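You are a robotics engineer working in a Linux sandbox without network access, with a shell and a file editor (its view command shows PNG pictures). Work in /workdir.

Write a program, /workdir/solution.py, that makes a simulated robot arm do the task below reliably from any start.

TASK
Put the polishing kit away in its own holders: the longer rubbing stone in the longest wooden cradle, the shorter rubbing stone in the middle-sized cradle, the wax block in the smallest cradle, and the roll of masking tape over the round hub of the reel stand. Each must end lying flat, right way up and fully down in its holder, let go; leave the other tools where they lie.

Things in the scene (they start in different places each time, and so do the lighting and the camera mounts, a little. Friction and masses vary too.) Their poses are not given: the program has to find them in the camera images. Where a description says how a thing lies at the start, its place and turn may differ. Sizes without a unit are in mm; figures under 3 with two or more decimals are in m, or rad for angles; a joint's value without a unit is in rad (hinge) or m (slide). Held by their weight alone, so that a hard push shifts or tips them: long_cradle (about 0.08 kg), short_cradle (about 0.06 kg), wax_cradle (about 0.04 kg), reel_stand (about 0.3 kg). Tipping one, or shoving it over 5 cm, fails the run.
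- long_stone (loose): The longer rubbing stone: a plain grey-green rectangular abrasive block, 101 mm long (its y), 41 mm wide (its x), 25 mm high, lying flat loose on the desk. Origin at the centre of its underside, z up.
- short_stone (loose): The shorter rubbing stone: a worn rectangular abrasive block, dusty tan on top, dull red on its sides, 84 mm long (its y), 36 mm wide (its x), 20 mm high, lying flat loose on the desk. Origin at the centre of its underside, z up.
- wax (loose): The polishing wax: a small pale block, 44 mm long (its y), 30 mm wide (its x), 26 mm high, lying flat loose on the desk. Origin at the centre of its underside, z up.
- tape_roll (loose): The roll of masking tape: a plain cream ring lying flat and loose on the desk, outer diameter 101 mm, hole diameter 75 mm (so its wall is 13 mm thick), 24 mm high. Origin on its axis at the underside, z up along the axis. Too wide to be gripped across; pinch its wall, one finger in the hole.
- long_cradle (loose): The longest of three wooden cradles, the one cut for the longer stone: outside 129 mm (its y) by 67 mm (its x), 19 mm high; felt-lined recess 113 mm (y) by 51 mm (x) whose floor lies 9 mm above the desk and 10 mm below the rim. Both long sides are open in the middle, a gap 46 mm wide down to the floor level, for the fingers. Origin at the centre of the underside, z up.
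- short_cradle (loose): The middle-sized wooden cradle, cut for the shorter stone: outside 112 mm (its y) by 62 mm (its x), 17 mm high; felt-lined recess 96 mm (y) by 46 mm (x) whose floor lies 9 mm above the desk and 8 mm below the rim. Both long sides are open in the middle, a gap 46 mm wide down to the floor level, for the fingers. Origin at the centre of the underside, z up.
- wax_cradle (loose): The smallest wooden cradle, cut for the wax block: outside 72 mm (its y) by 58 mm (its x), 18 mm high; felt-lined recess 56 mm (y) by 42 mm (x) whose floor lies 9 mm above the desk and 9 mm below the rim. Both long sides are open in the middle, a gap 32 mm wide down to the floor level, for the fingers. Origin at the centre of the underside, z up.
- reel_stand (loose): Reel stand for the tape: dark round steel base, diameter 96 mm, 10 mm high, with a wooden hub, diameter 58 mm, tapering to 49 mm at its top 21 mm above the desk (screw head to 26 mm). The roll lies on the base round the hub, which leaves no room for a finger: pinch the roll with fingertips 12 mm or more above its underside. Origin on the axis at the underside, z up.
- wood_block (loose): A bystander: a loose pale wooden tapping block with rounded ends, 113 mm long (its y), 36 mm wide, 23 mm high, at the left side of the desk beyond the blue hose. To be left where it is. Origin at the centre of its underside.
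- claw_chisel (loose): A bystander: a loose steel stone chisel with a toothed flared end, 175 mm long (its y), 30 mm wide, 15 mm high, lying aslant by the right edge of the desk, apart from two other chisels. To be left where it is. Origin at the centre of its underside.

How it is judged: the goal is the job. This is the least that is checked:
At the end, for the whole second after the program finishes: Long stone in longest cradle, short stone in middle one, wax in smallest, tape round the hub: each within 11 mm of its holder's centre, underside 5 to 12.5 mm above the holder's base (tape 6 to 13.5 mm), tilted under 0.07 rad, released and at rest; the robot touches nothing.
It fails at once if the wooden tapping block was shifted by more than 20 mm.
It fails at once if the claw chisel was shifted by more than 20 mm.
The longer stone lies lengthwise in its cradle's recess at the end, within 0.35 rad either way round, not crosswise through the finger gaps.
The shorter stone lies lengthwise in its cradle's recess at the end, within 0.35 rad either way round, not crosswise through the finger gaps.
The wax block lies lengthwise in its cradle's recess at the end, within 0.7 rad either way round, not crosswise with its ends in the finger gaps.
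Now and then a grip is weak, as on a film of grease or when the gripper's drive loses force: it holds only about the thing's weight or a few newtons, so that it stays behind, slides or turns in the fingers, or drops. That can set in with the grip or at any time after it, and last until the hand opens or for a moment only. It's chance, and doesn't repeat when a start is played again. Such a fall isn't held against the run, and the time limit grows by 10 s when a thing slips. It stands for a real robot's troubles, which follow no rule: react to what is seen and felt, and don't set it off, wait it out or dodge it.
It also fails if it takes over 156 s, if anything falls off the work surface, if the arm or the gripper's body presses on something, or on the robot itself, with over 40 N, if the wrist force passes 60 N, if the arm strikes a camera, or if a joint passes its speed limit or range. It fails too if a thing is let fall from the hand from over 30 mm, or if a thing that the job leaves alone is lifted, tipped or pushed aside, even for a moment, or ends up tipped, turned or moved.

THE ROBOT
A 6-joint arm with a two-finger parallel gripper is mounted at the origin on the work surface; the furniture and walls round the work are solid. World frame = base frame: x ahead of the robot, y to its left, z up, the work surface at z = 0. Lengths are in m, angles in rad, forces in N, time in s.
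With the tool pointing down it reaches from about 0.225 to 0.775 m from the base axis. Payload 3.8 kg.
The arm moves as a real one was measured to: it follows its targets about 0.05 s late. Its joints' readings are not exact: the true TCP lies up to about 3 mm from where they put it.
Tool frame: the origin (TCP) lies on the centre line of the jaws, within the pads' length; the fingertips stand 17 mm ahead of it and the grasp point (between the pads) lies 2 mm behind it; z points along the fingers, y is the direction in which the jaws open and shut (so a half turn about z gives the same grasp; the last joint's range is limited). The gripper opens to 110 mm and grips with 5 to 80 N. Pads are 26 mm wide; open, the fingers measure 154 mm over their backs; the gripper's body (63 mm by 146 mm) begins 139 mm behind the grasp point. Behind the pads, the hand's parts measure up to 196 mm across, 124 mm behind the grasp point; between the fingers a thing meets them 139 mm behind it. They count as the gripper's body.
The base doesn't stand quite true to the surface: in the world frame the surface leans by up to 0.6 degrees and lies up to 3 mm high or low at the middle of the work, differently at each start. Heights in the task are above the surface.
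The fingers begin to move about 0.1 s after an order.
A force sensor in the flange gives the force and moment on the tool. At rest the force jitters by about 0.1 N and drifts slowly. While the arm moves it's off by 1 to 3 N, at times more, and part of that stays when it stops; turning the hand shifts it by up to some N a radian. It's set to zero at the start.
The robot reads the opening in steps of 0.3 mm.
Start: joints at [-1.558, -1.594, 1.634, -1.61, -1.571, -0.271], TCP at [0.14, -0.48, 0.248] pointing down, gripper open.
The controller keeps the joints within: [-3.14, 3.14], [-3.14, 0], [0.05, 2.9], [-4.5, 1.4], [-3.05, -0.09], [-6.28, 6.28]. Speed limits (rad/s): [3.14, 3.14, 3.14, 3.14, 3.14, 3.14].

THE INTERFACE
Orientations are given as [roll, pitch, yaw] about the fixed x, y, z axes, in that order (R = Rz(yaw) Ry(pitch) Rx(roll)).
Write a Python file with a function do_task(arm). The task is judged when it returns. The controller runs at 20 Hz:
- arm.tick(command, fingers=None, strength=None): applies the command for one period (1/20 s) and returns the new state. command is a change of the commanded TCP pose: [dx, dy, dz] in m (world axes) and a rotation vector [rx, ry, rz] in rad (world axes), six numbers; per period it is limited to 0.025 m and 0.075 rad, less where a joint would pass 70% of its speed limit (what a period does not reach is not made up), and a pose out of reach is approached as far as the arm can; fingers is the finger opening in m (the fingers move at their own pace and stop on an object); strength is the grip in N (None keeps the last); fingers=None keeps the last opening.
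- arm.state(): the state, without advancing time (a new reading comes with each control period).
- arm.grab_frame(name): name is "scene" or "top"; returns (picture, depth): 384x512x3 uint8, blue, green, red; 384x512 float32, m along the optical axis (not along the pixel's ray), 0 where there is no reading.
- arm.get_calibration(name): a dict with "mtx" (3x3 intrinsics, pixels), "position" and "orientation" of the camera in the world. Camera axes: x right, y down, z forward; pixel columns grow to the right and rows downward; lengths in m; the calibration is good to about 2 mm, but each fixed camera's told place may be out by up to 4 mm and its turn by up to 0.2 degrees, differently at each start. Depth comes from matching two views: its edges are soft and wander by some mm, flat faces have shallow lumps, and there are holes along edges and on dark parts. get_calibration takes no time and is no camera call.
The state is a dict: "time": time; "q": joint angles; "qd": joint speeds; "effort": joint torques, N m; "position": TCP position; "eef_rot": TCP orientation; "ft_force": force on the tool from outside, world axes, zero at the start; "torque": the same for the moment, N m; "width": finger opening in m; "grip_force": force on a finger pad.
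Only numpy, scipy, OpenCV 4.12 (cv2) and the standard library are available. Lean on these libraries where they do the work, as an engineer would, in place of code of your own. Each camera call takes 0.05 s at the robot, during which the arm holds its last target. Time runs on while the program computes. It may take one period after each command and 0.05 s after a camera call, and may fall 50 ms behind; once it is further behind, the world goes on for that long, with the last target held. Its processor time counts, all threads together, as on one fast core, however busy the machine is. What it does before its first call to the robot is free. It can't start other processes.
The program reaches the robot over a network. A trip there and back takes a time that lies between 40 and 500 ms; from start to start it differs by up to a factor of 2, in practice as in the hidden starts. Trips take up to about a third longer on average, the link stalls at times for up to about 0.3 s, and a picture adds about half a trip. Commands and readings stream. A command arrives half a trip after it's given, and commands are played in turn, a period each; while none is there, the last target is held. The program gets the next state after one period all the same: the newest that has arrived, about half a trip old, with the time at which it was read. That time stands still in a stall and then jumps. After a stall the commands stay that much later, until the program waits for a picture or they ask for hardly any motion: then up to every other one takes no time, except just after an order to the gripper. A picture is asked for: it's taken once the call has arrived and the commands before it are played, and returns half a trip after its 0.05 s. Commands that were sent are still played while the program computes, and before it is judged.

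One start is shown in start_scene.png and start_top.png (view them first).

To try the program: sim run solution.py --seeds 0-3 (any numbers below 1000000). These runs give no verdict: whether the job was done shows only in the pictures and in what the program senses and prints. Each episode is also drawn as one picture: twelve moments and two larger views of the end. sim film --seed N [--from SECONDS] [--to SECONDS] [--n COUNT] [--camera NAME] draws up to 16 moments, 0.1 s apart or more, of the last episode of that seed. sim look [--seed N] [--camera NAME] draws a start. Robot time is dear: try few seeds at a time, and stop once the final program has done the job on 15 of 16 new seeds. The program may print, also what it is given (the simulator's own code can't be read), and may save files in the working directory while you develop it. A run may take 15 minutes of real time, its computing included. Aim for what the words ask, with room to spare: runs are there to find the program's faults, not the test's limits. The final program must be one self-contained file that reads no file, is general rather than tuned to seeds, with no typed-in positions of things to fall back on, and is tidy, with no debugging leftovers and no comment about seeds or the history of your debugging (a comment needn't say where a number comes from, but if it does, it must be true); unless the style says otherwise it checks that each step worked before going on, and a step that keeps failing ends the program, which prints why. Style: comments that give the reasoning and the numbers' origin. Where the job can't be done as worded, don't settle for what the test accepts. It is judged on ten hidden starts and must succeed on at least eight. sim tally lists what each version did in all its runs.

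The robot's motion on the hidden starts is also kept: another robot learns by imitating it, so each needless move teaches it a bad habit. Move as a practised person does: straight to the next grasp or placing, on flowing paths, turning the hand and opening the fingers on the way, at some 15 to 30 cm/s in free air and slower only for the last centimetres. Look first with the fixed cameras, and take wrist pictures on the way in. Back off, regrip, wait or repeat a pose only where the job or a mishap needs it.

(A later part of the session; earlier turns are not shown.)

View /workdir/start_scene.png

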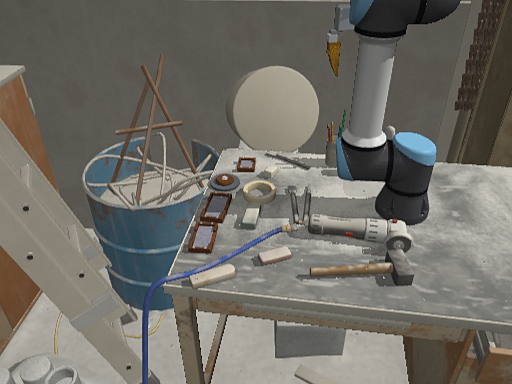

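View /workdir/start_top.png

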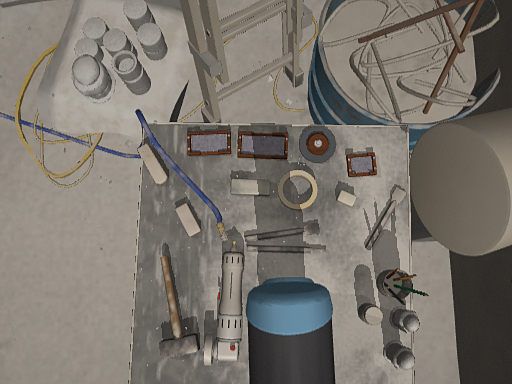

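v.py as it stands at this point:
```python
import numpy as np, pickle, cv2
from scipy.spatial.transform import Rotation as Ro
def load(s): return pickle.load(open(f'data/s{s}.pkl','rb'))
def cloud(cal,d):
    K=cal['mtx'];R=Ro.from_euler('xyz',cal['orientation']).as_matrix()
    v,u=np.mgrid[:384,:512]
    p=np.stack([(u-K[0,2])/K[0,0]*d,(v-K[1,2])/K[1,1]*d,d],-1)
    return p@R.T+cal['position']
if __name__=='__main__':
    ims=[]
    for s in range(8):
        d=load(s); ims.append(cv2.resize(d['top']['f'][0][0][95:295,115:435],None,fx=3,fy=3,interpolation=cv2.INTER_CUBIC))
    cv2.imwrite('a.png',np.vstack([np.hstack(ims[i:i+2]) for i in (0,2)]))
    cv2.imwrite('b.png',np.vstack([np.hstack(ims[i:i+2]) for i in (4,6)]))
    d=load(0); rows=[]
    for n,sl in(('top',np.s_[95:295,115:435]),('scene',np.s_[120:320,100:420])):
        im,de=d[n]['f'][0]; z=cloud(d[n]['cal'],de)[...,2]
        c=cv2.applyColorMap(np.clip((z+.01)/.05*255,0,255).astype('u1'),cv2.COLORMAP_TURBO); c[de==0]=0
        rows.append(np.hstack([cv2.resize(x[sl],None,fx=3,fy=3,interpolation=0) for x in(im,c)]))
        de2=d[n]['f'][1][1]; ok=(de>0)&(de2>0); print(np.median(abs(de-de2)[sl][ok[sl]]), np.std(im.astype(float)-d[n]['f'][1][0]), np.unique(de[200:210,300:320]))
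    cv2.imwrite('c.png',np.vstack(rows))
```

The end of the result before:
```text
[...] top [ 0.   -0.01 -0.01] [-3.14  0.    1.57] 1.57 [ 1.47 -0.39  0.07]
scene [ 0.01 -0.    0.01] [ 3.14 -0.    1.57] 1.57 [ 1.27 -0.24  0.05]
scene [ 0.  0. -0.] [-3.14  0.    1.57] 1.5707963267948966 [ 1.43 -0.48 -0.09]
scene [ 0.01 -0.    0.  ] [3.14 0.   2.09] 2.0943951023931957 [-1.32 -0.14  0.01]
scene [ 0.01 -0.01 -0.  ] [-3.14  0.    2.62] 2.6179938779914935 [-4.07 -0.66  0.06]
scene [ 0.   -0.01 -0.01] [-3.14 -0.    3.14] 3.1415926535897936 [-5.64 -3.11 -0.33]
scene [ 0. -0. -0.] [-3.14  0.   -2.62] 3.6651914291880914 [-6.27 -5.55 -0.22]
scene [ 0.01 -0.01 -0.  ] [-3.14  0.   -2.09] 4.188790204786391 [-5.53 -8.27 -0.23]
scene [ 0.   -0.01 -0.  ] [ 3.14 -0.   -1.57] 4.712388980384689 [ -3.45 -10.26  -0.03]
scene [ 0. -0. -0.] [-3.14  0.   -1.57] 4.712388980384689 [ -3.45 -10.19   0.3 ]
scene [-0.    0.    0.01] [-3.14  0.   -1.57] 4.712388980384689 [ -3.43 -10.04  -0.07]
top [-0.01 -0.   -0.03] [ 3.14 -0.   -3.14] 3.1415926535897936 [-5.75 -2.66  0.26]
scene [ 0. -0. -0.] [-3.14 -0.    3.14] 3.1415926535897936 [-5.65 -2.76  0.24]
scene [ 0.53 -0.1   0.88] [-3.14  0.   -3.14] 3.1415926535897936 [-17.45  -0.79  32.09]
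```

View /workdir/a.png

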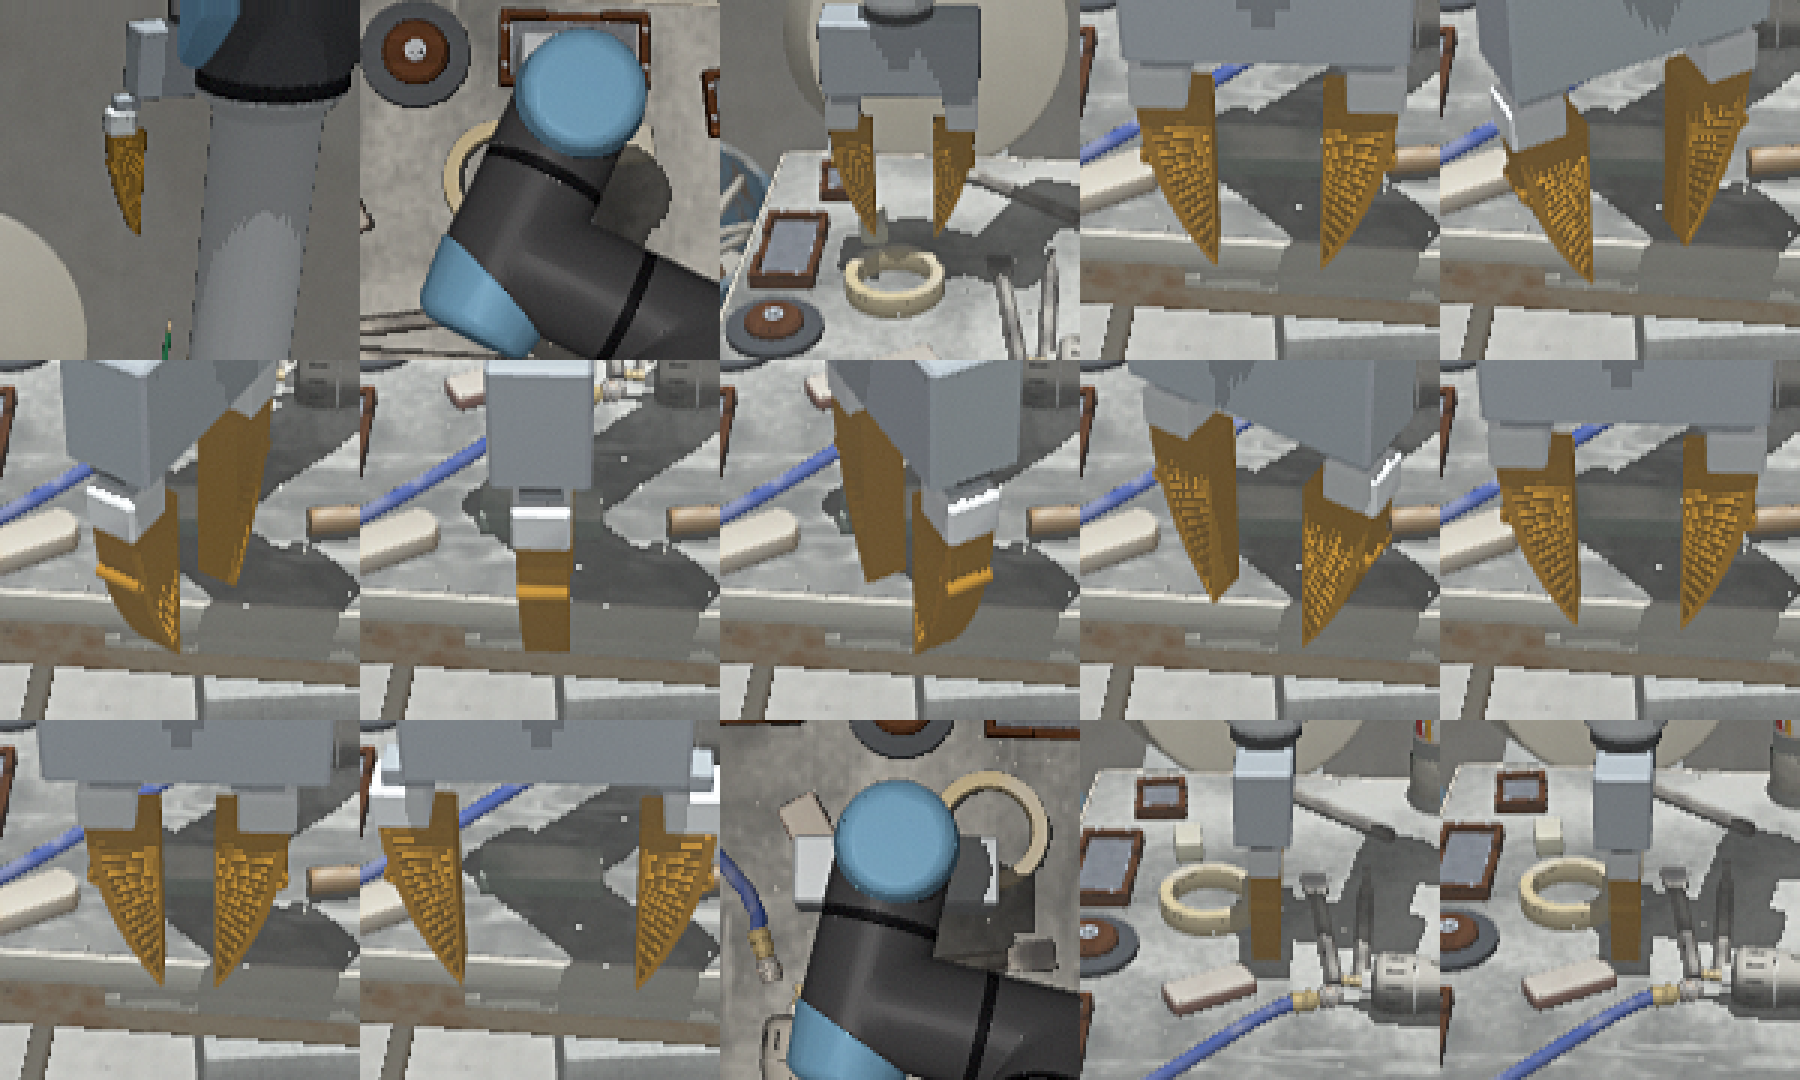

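```bash
cd /workdir; cat > v5.py <<'E'
from v import *
from scipy.optimize import least_squares
np.set_printoptions(suppress=True,linewidth=200,precision=2)
cal,log,shots=pickle.load(open('data/probe.pkl','rb'))
def proj(c,p):
    q=(p-c['position'])@Ro.from_euler('xyz',c['orientation']).as_matrix(); q=q@c['mtx'].T; return q[...,:2]/q[...,2:]
o=[];o2=[]
for i in (4,10,11,3):
    n,(im,de),s,c=shots[i]
    h,x=np.mgrid[130:-10:-.25,-75:75:.25]/1e3
    P=s['position']+np.stack([x,x*0+.013,h-.017],-1); u=proj(cal[n],P).astype('f4')
    f=im.astype('f4')+1; og=np.clip((f[...,2]-f[...,0])/(f[...,2]+f[...,0])*350,0,255).astype('u1')
    for L,src in((o,im),(o2,cv2.applyColorMap(og,cv2.COLORMAP_TURBO))):
        r=cv2.remap(src,u,None,1); r[::40]=255; r[:,20::40]=255; L.append(r)
    print(cv2.remap(im,u,None,1)[280,60:220:10].tolist())
cv2.imwrite('a.png',np.vstack([np.hstack(o[1:]),np.hstack(o2[1:])]))
# pencil tip
d=load(0)
cv2.imwrite('b.png',np.hstack([cv2.resize(d['top']['f'][0][0][250:330,360:440],None,fx=8,fy=8,interpolation=0),cv2.resize(d['scene']['f'][0][0][90:170,300:380],None,fx=8,fy=8,interpolation=0)]))
E
python3 v5.py
```

View /workdir/a.png

View /workdir/b.png

```text
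[[48, 98, 130], [48, 106, 140], [48, 106, 140], [46, 89, 116], [51, 120, 160], [50, 123, 161], [50, 106, 138], [43, 80, 102], [46, 106, 140], [48, 110, 144], [66, 90, 102], [83, 82, 80], [80, 83, 81], [80, 82, 81], [81, 82, 82], [80, 82, 82]]
[[47, 98, 129], [48, 106, 139], [50, 106, 139], [46, 89, 116], [50, 121, 161], [53, 123, 164], [46, 104, 138], [43, 80, 103], [47, 106, 140], [48, 109, 145], [65, 88, 100], [82, 81, 79], [79, 81, 80], [81, 82, 81], [80, 83, 82], [80, 82, 82]]
[[86, 87, 87], [83, 85, 84], [86, 86, 86], [83, 83, 82], [66, 90, 103], [45, 100, 133], [45, 97, 127], [48, 110, 146], [47, 96, 126], [45, 81, 105], [50, 117, 155], [49, 114, 149], [46, 95, 124], [47, 103, 136], [44, 98, 128], [46, 103, 137]]
[[46, 88, 114], [47, 87, 110], [49, 99, 129], [48, 85, 109], [49, 87, 111], [48, 89, 114], [45, 81, 103], [45, 87, 114], [42, 92, 122], [78, 117, 139], [169, 179, 180], [200, 200, 195], [193, 196, 194], [192, 196, 195], [191, 194, 194], [190, 193, 191]]
```

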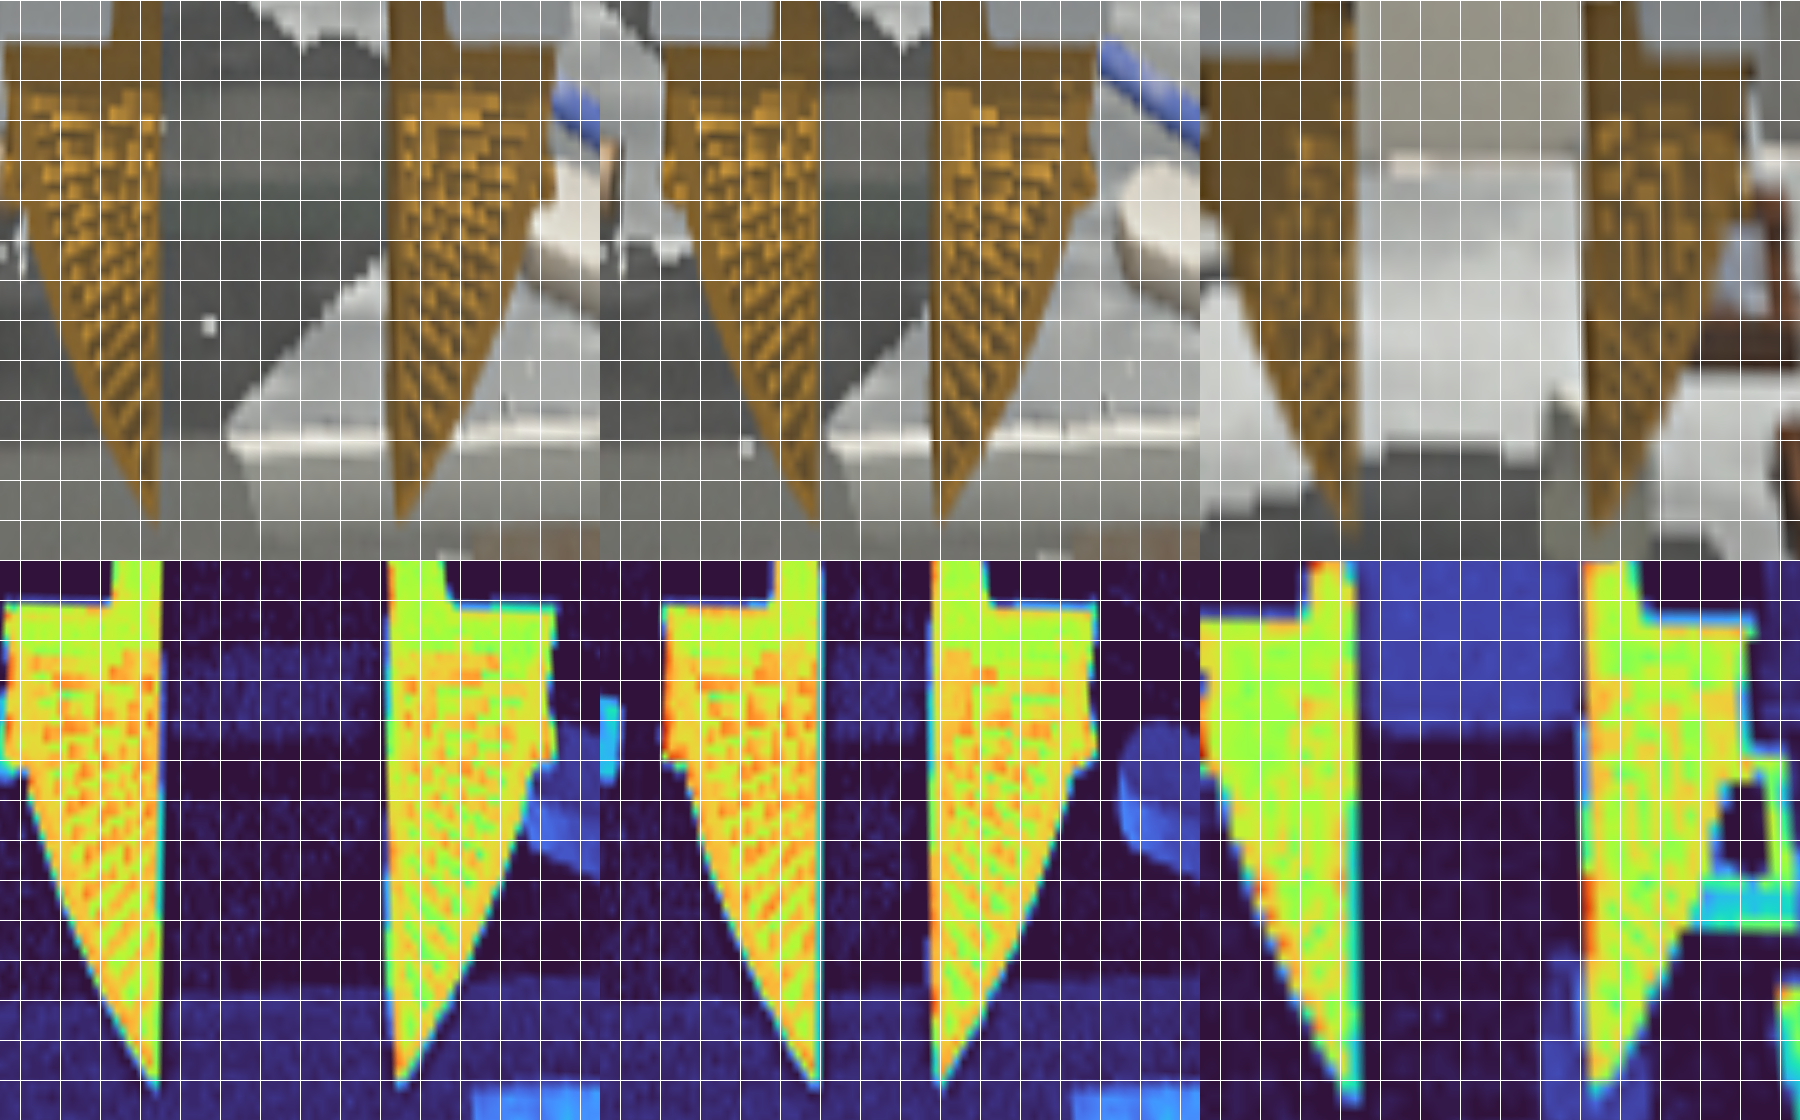

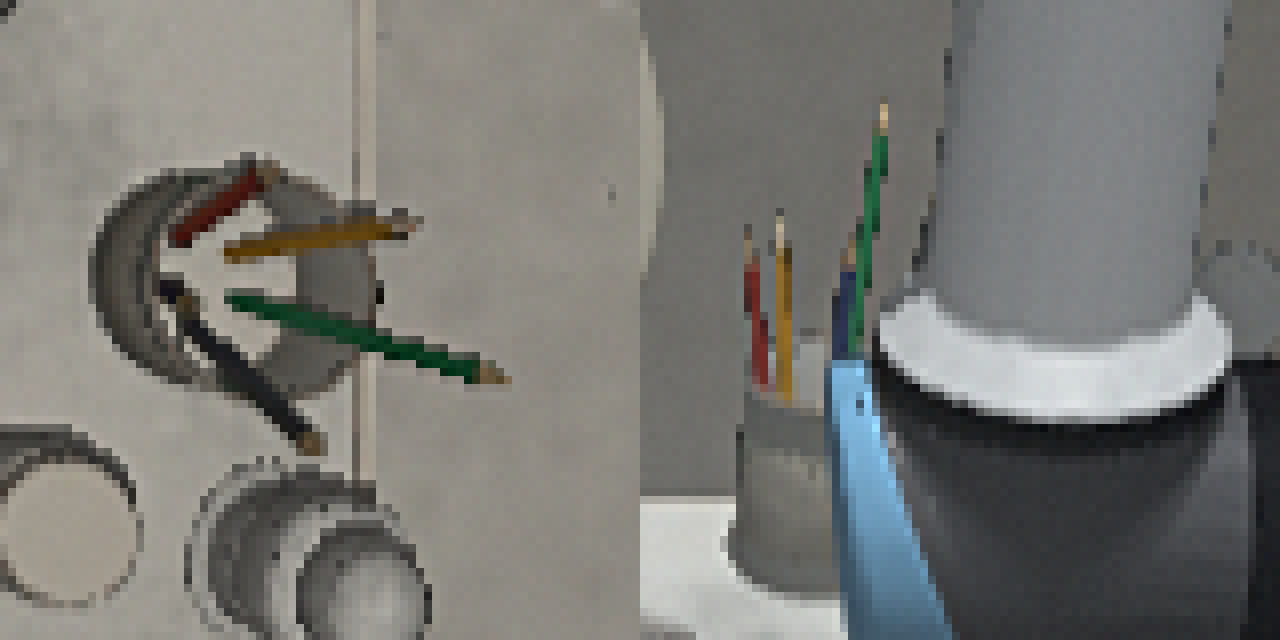

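```bash
cd /workdir; cat > p1.py <<'E'
"""Put the polishing kit away: two stones and the wax in their cradles, the tape on its stand.

The holders leave only 5 to 6 mm of play, less than the cameras' calibration and the
arm's readings can be out together. So everything is measured in one "desk frame"
(z = 0 on the desk, shared by both cameras), and the offset from that frame to the arm's
readings is taken from a picture of the fingers, made while they close on a thing.

Lengths are in m, angles in rad, forces in N. A pose is (x, y, z, yaw).
"""
import itertools
from collections import deque

import cv2
import numpy as np
from scipy import ndimage, optimize
from scipy.spatial.transform import Rotation

MM = 0.001

# ---------------------------------------------------------------------------------
# The hand. Sizes are from the robot's description unless said otherwise.
# ---------------------------------------------------------------------------------
TIP = 17 * MM                    # fingertips ahead of the TCP
PAD_HALF = 13 * MM
BODY_HALF = (32 * MM, 98 * MM)   # half size of the hand across and along the jaws
# The wedge-shaped fingers, measured in close pictures of the hand: thickness against
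# height above the tip, and the height at which the wide parts begin.
FINGER_HEIGHT = np.array([0, 20, 40, 60, 78, 100]) * MM
FINGER_THICKNESS = np.array([1.5, 12, 21, 28.5, 33.5, 39]) * MM
BODY_HEIGHT = 118 * MM


def turned(xy, angle):
    """Points (..., 2) turned about the origin; the angle may be an array."""
    c, s = np.cos(angle), np.sin(angle)
    x, y = np.moveaxis(np.asarray(xy), -1, 0)
    return np.stack([c * x - s * y, s * x + c * y], -1)


def wrapped(angle, period):
    return (angle + period / 2) % period - period / 2


# ---------------------------------------------------------------------------------
# Shapes, with the task's sizes. Each gives its relief (height over its own x, y) and
# its edges. An edge point is a row: x, y, the normal pointing off the step, the heights
# of the step's foot and top, and +1 or -1 as the raised side is the brighter or darker.
# ---------------------------------------------------------------------------------
EDGE_STEP = 2.5 * MM             # about one pixel on the desk


def rectangle_edge(width, length, foot, top, sign, inward=False):
    rows = []
    for k, (across, along) in enumerate([(width, length), (length, width)] * 2):
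        # Corners are blurred in the picture, so each side stops a pixel short of them.
        t = np.linspace(-1, 1, int(along / EDGE_STEP)) * (along / 2 - EDGE_STEP)
        normal = turned([-1.0 if inward else 1.0, 0.0], k * np.pi / 2)
        points = turned(np.c_[np.full_like(t, across / 2), t], k * np.pi / 2)
        rows += [[*p, *normal, foot, top, sign] for p in points]
    return np.array(rows)


def circle_edge(radius, foot, top, sign, inward=False):
    angles = np.linspace(0, 2 * np.pi, int(2 * np.pi * radius / EDGE_STEP), endpoint=False)
    return np.array([[*(radius * n), *(-n if inward else n), foot, top, sign]
                     for n in turned([1.0, 0.0], angles)])


def in_rectangle(xy, width, length, margin=0.0):
    return (abs(xy[..., 0]) < width / 2 + margin) & (abs(xy[..., 1]) < length / 2 + margin)


class Block:
    """A pale block, gripped across its width with the fingertips `tip` above its underside."""
    is_round = False

    def __init__(self, name, *sizes_mm):
        self.name = name
        self.width, self.length, self.height, self.tip = np.array(sizes_mm) * MM
        self.radius = np.hypot(self.width, self.length) / 2
        self.grip_width = self.width
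        # Seen from above only the top face is bright, so all its edges lie at the top.
        self.edges = rectangle_edge(self.width, self.length, self.height, self.height, 1)

    def covers(self, xy, margin=0.0):
        return in_rectangle(xy, self.width, self.length, margin)

    def relief(self, xy):
        return self.height * self.covers(xy)


class Tape:
    name = "tape roll"
    is_round = True
    radius, hole, height = 50.5 * MM, 37.5 * MM, 24 * MM
    tip = 14 * MM                # the 12 mm asked for, and 2 mm for error in height
    # The flat inner pad touches the curved wall with its two edges only.
    grip_width = radius - np.sqrt(hole ** 2 - PAD_HALF ** 2)
    edges = np.vstack([circle_edge(radius, height, height, 1),
                       circle_edge(hole, height, height, 1, inward=True)])

    def covers(self, xy, margin=0.0):
        r = np.linalg.norm(xy, axis=-1)
        return (r < self.radius + margin) & (r > self.hole - margin)

    def relief(self, xy):
        return self.height * self.covers(xy)


class Cradle:
    is_round = False
    seat = 9 * MM

    def __init__(self, name, *sizes_mm):
        self.name = name
        self.width, self.length, self.height, *self.recess, self.gap = np.array(sizes_mm) * MM
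        self.radius = np.hypot(self.width, self.length) / 2
        outer = rectangle_edge(self.width, self.length, 0, self.height, -1)
        inner = rectangle_edge(*self.recess, self.seat, self.height, -1, inward=True)
        for edge in (outer, inner):
            edge[abs(edge[:, 1]) < self.gap / 2, 5] = self.seat
        self.edges = np.vstack([outer, inner])
        self.edges_when_full = outer

    def covers(self, xy, margin=0.0):
        return in_rectangle(xy, self.width, self.length, margin)

    def wood(self, xy):
        return self.covers(xy) & ~in_rectangle(xy, *self.recess)

    def relief(self, xy):
        rim = self.wood(xy) & (abs(xy[..., 1]) > self.gap / 2)
        return np.where(rim, self.height, self.seat * self.covers(xy))

    def admits(self, xy, slack):
        return in_rectangle(xy, *self.recess, slack).all()


class Stand:
    name = "reel stand"
    is_round = True
    radius, hub, seat, height = 48 * MM, 29 * MM, 10 * MM, 26 * MM
    screw = 9.5 * MM             # radius of the bright screw head, read off the pictures
    edges = np.vstack([circle_edge(radius, 0, seat, -1),
                       circle_edge(hub, seat, 15 * MM, -1),
                       circle_edge(screw, 21 * MM, 24 * MM, 1)])
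    edges_when_full = edges[edges[:, 4] > 0]

    def covers(self, xy, margin=0.0):
        return np.linalg.norm(xy, axis=-1) < self.radius + margin

    def wood(self, xy):
        r = np.linalg.norm(xy, axis=-1)
        return (r < self.hub) & (r > self.screw)

    def relief(self, xy):
        r = np.linalg.norm(xy, axis=-1)
        return np.select([r < self.screw, r < self.hub, r < self.radius],
                         [self.height, 21 * MM, self.seat])

    def admits(self, xy, slack):
        return np.linalg.norm(xy.mean(0)) < Tape.hole - self.hub + slack


# The stones are gripped low, as their cradles' gaps leave the pads 10 mm each way. The
# wax cradle's gap leaves only 3 mm, so there the fingertips stay 3 mm above the rim.
HOLDER_OF = {
    Block("long stone", 41, 101, 25, 7): Cradle("long cradle", 67, 129, 19, 51, 113, 46),
    Block("short stone", 36, 84, 20, 6): Cradle("middle cradle", 62, 112, 17, 46, 96, 46),
    Block("wax block", 30, 44, 26, 12): Cradle("small cradle", 58, 72, 18, 42, 56, 32),
    Tape(): Stand(),
}
# Looked for only so that it is not taken for a stone. Its rounded ends make its 113 mm
# look a little shorter.
TAPPING_BLOCK = Block("tapping block", 36, 108, 23, 0)


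class Failure(Exception):
    """The job cannot go on; the message says why."""


# ---------------------------------------------------------------------------------
# Seeing
# ---------------------------------------------------------------------------------
CELL = 3 * MM
# The mapped area: the desk in front of the robot, with a border for what stands by it.
GRID = np.stack(np.meshgrid(np.arange(0.21, 0.66, CELL), np.arange(-0.45, 0.45, CELL),
                            indexing="ij"), -1)
MIDDLE = GRID.mean((0, 1))


def local(pose):
    """The map's cells in the frame of a pose."""
    return turned(GRID - pose[:2], -pose[3])


def fit_plane(xy, z, bands):
    """(slope x, slope y, height at the origin), refitted to the points within each band."""
    terms = np.c_[xy, np.ones(len(z))]
    plane = np.array([0, 0, np.median(z)])
    for band in bands:
        near = abs(terms @ plane - z) < band
        plane = np.linalg.lstsq(terms[near], z[near], rcond=None)[0]
    return plane


class Camera:
    def __init__(self, calibration):
        self.matrix = np.array(calibration["mtx"])
        self.position = np.array(calibration["position"])
        self.rotation = Rotation.from_euler("xyz", calibration["orientation"]).as_matrix()

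    def project(self, points):
        p = (points - self.position) @ (self.rotation @ self.matrix.T)
        return p[..., :2] / p[..., 2:]

    def cloud(self, depth):
        """One point for each pixel that has a reading."""
        v, u = np.nonzero(depth)
        rays = np.c_[u, v, np.ones(len(u))] @ (self.rotation @ np.linalg.inv(self.matrix)).T
        return rays * depth[v, u, None] + self.position

    def move(self, rotvec, pivot, shift):
        turn = Rotation.from_rotvec(rotvec).as_matrix()
        self.position = turn @ (self.position - pivot) + pivot + shift
        self.rotation = turn @ self.rotation

    def level(self, depth):
        """Correct the pose so that the desk is seen at z = 0; return the plane it was seen in."""
        p = self.cloud(depth)
        p = p[in_rectangle(p[:, :2] - MIDDLE, 0.5, 0.7) & (abs(p[:, 2]) < 0.03)]
        # The band narrows to twice the depth noise, which sheds the things on the desk.
        plane = fit_plane(p[:, :2] - MIDDLE, p[:, 2], np.array([12, 8, 6, 5, 5, 5, 5]) * MM)
        self.move([-plane[1], plane[0], 0], np.r_[MIDDLE, plane[2]], [0, 0, -plane[2]])
        return plane


def contrast(channel, pixels, normals):
    """How much brighter the picture is just behind each edge point than just ahead."""
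    step = 0.7 * normals / np.linalg.norm(normals, axis=-1, keepdims=True)
    behind, ahead = (cv2.remap(channel, p.astype(np.float32), None, cv2.INTER_CUBIC)
                     for p in (pixels - step, pixels + step))
    return behind - ahead


def grid_search(score, start, spans):
    """Maximise a batched score on ever finer grids; edge scores have many local peaks."""
    steps = np.array(list(itertools.product(*[np.linspace(-s, s, 9) if s else [0] for s in spans])))
    best = np.array(start, float)
    for scale in (1, 0.3, 0.08):
        trials = best + scale * steps
        scores = score(trials)
        best = trials[np.argmax(scores)]
    return best, scores.max()


def fit_edges(camera, picture, edges, pose, is_round):
    """Refine a pose on the picture's edges, which are far sharper than those in depth."""
    # The root evens out sunlit and shaded parts; tanh keeps strong edges from ruling.
    channel = np.sqrt(picture[..., 1].astype(np.float32))
    xy, normal, (foot, top, sign) = edges[:, :2], edges[:, 2:4], edges[:, 4:].T
    # A wall that faces the camera is seen down to its foot; any other ends at its top.
    eye = turned(camera.position[:2] - pose[:2], -pose[3])
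    z = pose[2] + np.where(((eye - xy) * normal).sum(1) > 0, foot, top)

    def pixels(points, poses):
        flat = turned(points, poses[:, 3:]) + poses[:, None, :2]
        return camera.project(np.dstack([flat, np.broadcast_to(z, flat.shape[:2])]))

    tangent = pixels(xy + MM * turned(normal, np.pi / 2), pose[None]) - pixels(xy, pose[None])
    across = turned(tangent, np.pi / 2)

    def score(poses):
        return np.tanh(sign * contrast(channel, pixels(xy, poses), across) / 4).mean(1)

    return grid_search(score, pose, [6 * MM, 6 * MM, 0, 0 if is_round else 0.16])


class TopView:
    """A picture from the top camera, with maps of height and of red-brown wood."""

    def __init__(self, camera, picture, depth):
        self.camera, self.picture = camera, picture
        points = camera.cloud(depth)
        _, green, red = picture[depth > 0].T.astype(float)
        cells = np.rint((points[:, :2] - GRID[0, 0]) / CELL).astype(int)
        # Nothing by the desk is 0.3 m tall, so whatever is higher is the arm.
        keep = ((cells >= 0) & (cells < GRID.shape[:2])).all(1) & (points[:, 2] < 0.3)

        def spread(values):
            total = np.zeros(GRID.shape[:2], np.float32)
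            np.add.at(total, tuple(cells[keep].T), values[keep].astype(np.float32))
            return cv2.GaussianBlur(total, (0, 0), 0.7)

        weight = spread(np.ones(len(points))) + 1e-6
        self.height = spread(np.maximum(points[:, 2], -5 * MM)) / weight
        # The holders' wood has about 1.7 times as much red as green, the desk about 1.
        self.wood = spread(red > 1.3 * green + 2) / weight

    def candidates(self, shape, height=None, count=4):
        """The best few (misfit, pose) of a shape; a misfit of 1 is what bare desk scores."""
        n = int(shape.radius / CELL) + 4
        patch = np.moveaxis(np.mgrid[-n:n + 1, -n:n + 1], 0, -1) * CELL
        # Holders stand out by their wood; the pale things only by their height.
        seen, model = (self.wood, shape.wood) if height is None else (height, shape.relief)
        seen = np.pad(seen.astype(np.float32), n)
        yaws = [0.0] if shape.is_round else np.arange(18) * np.pi / 18
        misfits = []
        for yaw in yaws:
            xy = turned(patch, -yaw)
            template = cv2.GaussianBlur(model(xy).astype(np.float32), (0, 0), 1.0)
            mask = shape.covers(xy, 9 * MM).astype(np.float32)
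            misfits.append(cv2.matchTemplate(seen, template, cv2.TM_SQDIFF, mask=mask)
                           / (template ** 2).sum())
        best, turn = np.min(misfits, 0), np.argmin(misfits, 0)
        dips = sorted(zip(*np.nonzero(best == ndimage.minimum_filter(best, 15))), key=best.__getitem__)
        return [(best[c], np.r_[GRID[c], 0, yaws[turn[c]]]) for c in dips[:count]]

    def identify(self, shapes, height=None):
        """Poses for shapes that look alike: the best overall fit with each in its own place."""
        def total(choice):
            clash = any(np.linalg.norm(a[:2] - b[:2]) < 35 * MM
                        for (_, a), (_, b) in itertools.combinations(choice, 2))
            return sum(misfit for misfit, _ in choice) + 10 * clash

        choice = min(itertools.product(*[self.candidates(s, height, 3) for s in shapes]), key=total)
        poses = {}
        for shape, (misfit, pose) in zip(shapes, choice):
            if misfit > 0.6 and shape is not TAPPING_BLOCK:
                raise Failure(f"the {shape.name} is not to be seen")
            poses[shape] = fit_edges(self.camera, self.picture, shape.edges, pose, shape.is_round)[0]
        return poses


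def finger_shift(camera, picture, tcp, width):
    """How many pixels the fingers are seen from where a TCP pose puts them, and how clearly."""
    outlines = []
    for side in (-1, 1):
        corners = np.array([[x, side * (width / 2 + t), h - TIP]
                            for h, thickness in zip(FINGER_HEIGHT, FINGER_THICKNESS)
                            for t in (0, thickness) for x in (-PAD_HALF, PAD_HALF)])
        pixels = camera.project(np.c_[turned(corners[:, :2], tcp[3]), corners[:, 2]] + tcp[:3])
        hull = cv2.convexHull(pixels.astype(np.float32), returnPoints=False).ravel()
        outlines.append(np.c_[pixels, corners[:, 2] + TIP][hull])
    points, normals = [], []
    for outline, other in (outlines, outlines[::-1]):
        other = other[:, :2].astype(np.float32)
        for a, b in zip(outline, np.roll(outline, -1, 0)):
            count = int(2 * np.linalg.norm((b - a)[:2]))
            for u, v, h in np.linspace(a, b, count + 2)[1:-1]:
                # Only the plain wedge counts, and only where it is clear of its twin.
                if h < 75 * MM and cv2.pointPolygonTest(other, (u, v), True) < -1.5:
                    points.append((u, v))
                    normals.append(turned((b - a)[:2], -np.pi / 2))
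    points, normals = np.array(points), np.array(normals)
    # Positive on the orange fingers, about zero on the cream tape, negative on grey.
    orange = picture[..., 2] - np.float32(1.3) * picture[..., 0]

    def score(shifts):
        return np.tanh(contrast(orange, points + shifts[:, None], normals) / 60).mean(1)

    return grid_search(score, [0, 0], [4, 4])
E
cat > t1.py <<'E'
from p1 import *
import pickle,time
cv2.setNumThreads(1)
np.set_printoptions(suppress=True,linewidth=200,precision=2)
def draw(im,cam,poses,sl,k=5):
    o=cv2.resize(im,None,fx=k,fy=k,interpolation=cv2.INTER_CUBIC)
    for sh,p in poses.items():
        e=sh.edges; eye=turned(cam.position[:2]-p[:2],-p[3]); z=p[2]+np.where(((eye-e[:,:2])*e[:,2:4]).sum(1)>0,e[:,4],e[:,5])
        for u in cam.project(np.c_[turned(e[:,:2],p[3])+p[:2],z]): cv2.circle(o,tuple(np.rint((u+.5)*k-.5).astype(int)),1,(0,255,0),-1)
    return o[sl[0]*k:sl[1]*k,sl[2]*k:sl[3]*k]
if __name__=='__main__':
  out=[]
  for s in range(8):
    d=pickle.load(open(f'data/s{s}.pkl','rb'))
    for f in range(2):
        t=time.process_time()
        top,sc=Camera(d['top']['cal']),Camera(d['scene']['cal']); top.level(d['top']['f'][f][1]); sc.level(d['scene']['f'][f][1])
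        V=TopView(top,*d['top']['f'][f]); H=V.identify(list(HOLDER_OF.values())); T=V.identify([*HOLDER_OF,TAPPING_BLOCK],V.height)
        H2={h:fit_edges(sc,d['scene']['f'][f][0],h.edges,p,h.is_round)[0] for h,p in H.items()}
        print(s,'t %.2f'%(time.process_time()-t),*[(H2[h]-H[h])[[0,1,3]]*[1e3,1e3,57] for h in H]); print('    ',*[p[[0,1,3]]*[1e3,1e3,57.3] for p in T.values()])
    print('   ',*[np.array([m for m,_ in V.candidates(x,None,2)]) for x in H],*[np.array([m for m,_ in V.candidates(x,V.height,3)]) for x in T])
    print('   edge',*[np.array([fit_edges(top,V.picture,x.edges,p,x.is_round)[1] for m,p in V.candidates(x,V.height,3)]) for x in T])
    out.append(np.hstack([draw(V.picture,top,{**H,**T},(105,245,125,405)),draw(d['scene']['f'][1][0],sc,H2,(135,275,165,275))]))
  cv2.imwrite('a.png',np.vstack(out[:2]));cv2.imwrite('b.png',np.vstack([out[2],out[5]]))
  cal,log,shots=pickle.load(open('data/probe.pkl','rb')); c=Camera(cal['scene'])
  for n,(im,de),s,cur in shots[3:]:
    if n=='scene':
        sh,q=finger_shift(c,im,np.r_[s['position'],cur[3]],s['width']); print(cur,sh*np.linalg.norm(c.position-cur[:3])/.448,q)
E
OMP_NUM_THREADS=1 OPENBLAS_NUM_THREADS=1 python3 t1.py
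```

View /workdir/a.png

```text
0 t 0.88 [-8.28  6.54 -1.09] [-8.28  5.52 -1.09] [-8.28  6.54 -1.73] [-8.28  4.5   0.  ]
     [371.88 289.5   89.69] [422.52 122.07 118.22] [ 462.45 -133.17    9.18] [432.45 -27.57   0.  ] [502.17 336.6  120.51]
0 t 0.84 [-8.28  5.76 -0.05] [-8.28  6.21 -1.09] [-8.28  6.42 -1.37] [-8.28  4.98  0.  ]
     [371.88 289.26  89.82] [422.64 122.19 118.22] [ 462.33 -133.05    9.13] [432.33 -27.57   0.  ] [501.93 336.48 120.93]
    [0.11 0.55] [0.12 0.38] [0.15 0.46] [0.03 0.84] [0.06 0.24 0.29] [0.08 0.13 0.21] [0.05 0.17 0.17] [0.15 0.6  0.65] [0.13 0.15 0.28]
   edge [0.37 0.36 0.09] [0.29 0.39 0.23] [0.46 0.5  0.44] [0.62 0.13 0.06] [0.52 0.39 0.19]
1 t 0.85 [4.17 2.1  0.68] [4.05 4.02 0.5 ] [4.5  4.5  1.73] [4.95 2.19 0.  ]
     [ 396.21 -190.71   37.34] [441.   -46.26 134.41] [438.81 116.07  61.78] [367.38 302.88   0.  ] [499.23 340.38 117.53]
1 t 0.86 [4.17 1.98 1.  ] [4.05 3.66 0.5 ] [4.95 3.93 1.78] [4.95 1.62 0.  ]
     [ 396.45 -190.95   37.39] [441.12 -46.38 134.41] [438.69 116.07  61.56] [367.38 302.88   0.  ] [499.29 340.38 117.35]
    [0.16 0.57] [0.21 0.46] [0.16 0.45] [0.04 0.85] [0.07 0.19 0.25] [0.08 0.09 0.21] [0.05 0.17 0.19] [0.11 0.57 0.59] [0.07 0.13 0.26]
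   edge [0.24 0.43 0.28] [0.36 0.28 0.1 ] [0.45 0.2  0.12] [0.73 0.02 0.05] [0.4  0.36 0.28]
2 t 0.87 [-3.93  8.28  0.32] [-3.81  8.28 -0.5 ] [-4.29  8.28  1.  ] [-4.26  8.28  0.  ]
     [ 403.74 -154.38  141.02] [435.9  113.88  74.41] [422.34 -26.88 144.69] [361.74 280.38   0.  ] [503.07 337.26 115.65]
2 t 0.89 [-4.17  8.28  0.32] [-4.17  8.28  0.  ] [-4.29  8.28  0.82] [-4.26  8.28  0.  ]
     [ 403.62 -154.5   141.06] [435.78 113.88  74.59] [422.22 -27.   145.2 ] [361.62 280.38   0.  ] [502.83 337.26 115.61]
    [0.21 0.6 ] [0.13 0.46] [0.16 0.4 ] [0.03 0.8 ] [0.04 0.23 0.28] [0.05 0.19 0.21] [0.05 0.18 0.19] [0.11 0.54 0.59] [0.06 0.22 0.23]
   edge [0.22 0.26 0.07] [0.36 0.35 0.11] [0.55 0.5  0.47] [0.7  0.09 0.05] [0.59 0.23 0.36]
3 t 0.88 [1.95 6.9  0.36] [ 1.83  3.93 -0.18] [1.83 5.67 0.68] [2.07 4.17 0.  ]
     [427.83  91.86   4.26] [434.67 -48.12 169.73] [395.43 305.88 167.77] [ 412.95 -172.17    0.  ] [498.63 336.9  121.11]
3 t 0.89 [1.95 5.88 0.18] [1.83 3.45 0.  ] [1.95 5.07 0.87] [2.07 3.57 0.  ]
     [427.26  98.67   4.26] [434.64 -48.12 169.73] [395.55 306.   167.39] [ 412.83 -172.29    0.  ] [498.66 336.93 121.42]
    [0.13 0.55] [0.12 0.43] [0.16 0.44] [0.02 0.86] [0.04 0.17 0.25] [0.09 0.14 0.21] [0.06 0.18 0.19] [0.12 0.53 0.53] [0.11 0.13 0.29]
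   edge [0.29 0.38 0.07] [0.27 0.34 0.06] [0.51 0.49 0.46] [0.5  0.08 0.11] [0.41 0.42 0.32]
4 t 0.92 [6.   4.59 0.36] [3.78 2.55 0.5 ] [5.16 4.98 1.05] [4.05 3.   0.  ]
     [358.17 290.28  27.71] [ 419.55 -161.79   41.38] [419.43 113.67 165.57] [415.17 -25.62   0.  ] [495.   340.05 120.7 ]
4 t 0.93 [6.   4.74 0.18] [3.57 3.12 0.68] [5.16 5.1  1.37] [4.05 3.57 0.  ]
     [358.17 290.16  27.71] [ 413.88 -166.38   40.69] [419.43 113.79 165.24] [415.05 -25.5    0.  ] [495.   339.93 120.73]
    [0.11 0.61] [0.22 0.38] [0.16 0.46] [0.03 0.84] [0.04 0.18 0.25] [0.04 0.13 0.2 ] [0.07 0.18 0.19] [0.11 0.53 0.62] [0.09 0.13 0.23]
   edge [0.42 0.39 0.32] [0.23 0.34 0.08] [0.43 0.63 0.23] [0.61 0.11 0.1 ] [0.57 0.43 0.14]
5 t 0.91 [6.33 8.28 0.68] [5.43 8.04 0.32] [6.78 8.28 1.37] [5.07 6.54 0.  ]
     [352.02 307.74   8.4 ] [ 415.38 -164.43   25.27] [425.79 -34.74  57.07] [415.05  93.33   0.  ] [496.98 338.55 119.14]
5 t 0.91 [6.33 8.28 0.68] [5.4  8.04 0.36] [6.9  8.28 1.55] [5.07 6.54 0.  ]
     [351.93 307.62   8.26] [ 415.26 -164.43   25.05] [425.55 -34.74  57.02] [414.93  93.33   0.  ] [496.86 338.43 119.14]
    [0.24 0.6 ] [0.22 0.5 ] [0.19 0.44] [0.02 0.82] [0.06 0.22 0.24] [0.04 0.09 0.23] [0.13 0.15 0.18] [0.12 0.58 0.58] [0.08 0.15 0.22]
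   edge [0.3  0.4  0.22] [0.3  0.36 0.62] [0.57 0.58 0.47] [0.61 0.06 0.14] [0.59 0.34 0.15]
6 t 0.92 [2.28 5.19 0.  ] [1.62 8.16 0.87] [ 1.5   8.04 -0.18] [2.34 4.26 0.  ]
     [348.33 299.79   0.  ] [416.34 101.67   5.1 ] [424.83 -52.5   70.18] [ 415.95 -178.5     0.  ] [499.38 339.   120.51]
6 t 0.91 [2.43 4.05 0.18] [2.07 6.36 0.5 ] [ 1.95  5.88 -0.36] [2.43 3.24 0.  ]
     [348.33 299.67  -0.18] [416.4  101.67   5.1 ] [424.71 -52.5   70.18] [ 415.95 -178.38    0.  ] [499.5  338.88 120.33]
    [0.16 0.63] [0.19 0.39] [0.16 0.34] [0.05 0.8 ] [0.04 0.18 0.23] [0.04 0.15 0.21] [0.04 0.18 0.18] [0.09 0.56 0.6 ] [0.13 0.14 0.16]
   edge [0.38 0.3  0.35] [0.26 0.34 0.03] [0.39 0.48 0.45] [0.49 0.04 0.08] [0.5  0.4  0.21]
7 t 0.88 [-6.    6.57 -0.18] [-6.57  8.28  0.18] [-6.9   8.16  0.18] [-6.    4.41  0.  ]
     [338.55 274.38 143.72] [439.38 -78.12  83.77] [451.83 122.55 104.87] [ 388.95 -168.12    0.  ] [500.22 341.79 121.11]
7 t 0.90 [-6.12  7.14 -0.18] [-6.66  8.28  0.18] [-7.14  8.28 -0.36] [-6.    4.83  0.  ]
     [338.55 274.5  143.54] [439.38 -78.12  83.72] [451.83 122.55 104.68] [ 388.95 -168.12    0.  ] [500.1  341.55 121.24]
    [0.29 0.57] [0.2  0.54] [0.14 0.42] [0.03 0.81] [0.06 0.15 0.21] [0.04 0.13 0.22] [0.03 0.2  0.2 ] [0.09 0.56 0.64] [0.12 0.12 0.23]
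   edge [0.31 0.38 0.35] [0.31 0.32 0.12] [0.4  0.38 0.49] [0.55 0.02 0.11] [0.34 0.57 0.21]
[ 0.42 -0.05  0.08  1.57] [6.48 3.9 ] 0.8950434
[0.35 0.55 0.2  1.57] [5.84 1.38] 0.90684503
[0.35 0.55 0.2  2.09] [5.84 1.63] 0.8417171
[0.35 0.55 0.2  2.62] [5.84 0.81] 0.8856483
[0.35 0.55 0.2  3.14] [6.23 0.39] 0.5173397
[0.35 0.55 0.2  3.67] [5.99 0.71] 0.844978
[0.35 0.55 0.2  4.19] [5.99 1.77] 0.89657193
[0.35 0.55 0.2  4.71] [5.84 1.38] 0.90698117
[0.35 0.55 0.2  4.71] [5.99 1.49] 0.9054059
[0.35 0.55 0.2  4.71] [5.99 1.38] 0.9247342
[0.37 0.05 0.03 3.14] [7.98 3.1 ] 0.65751827
[0.37 0.05 0.02 3.14] [7.78 2.02] 0.66232216
```

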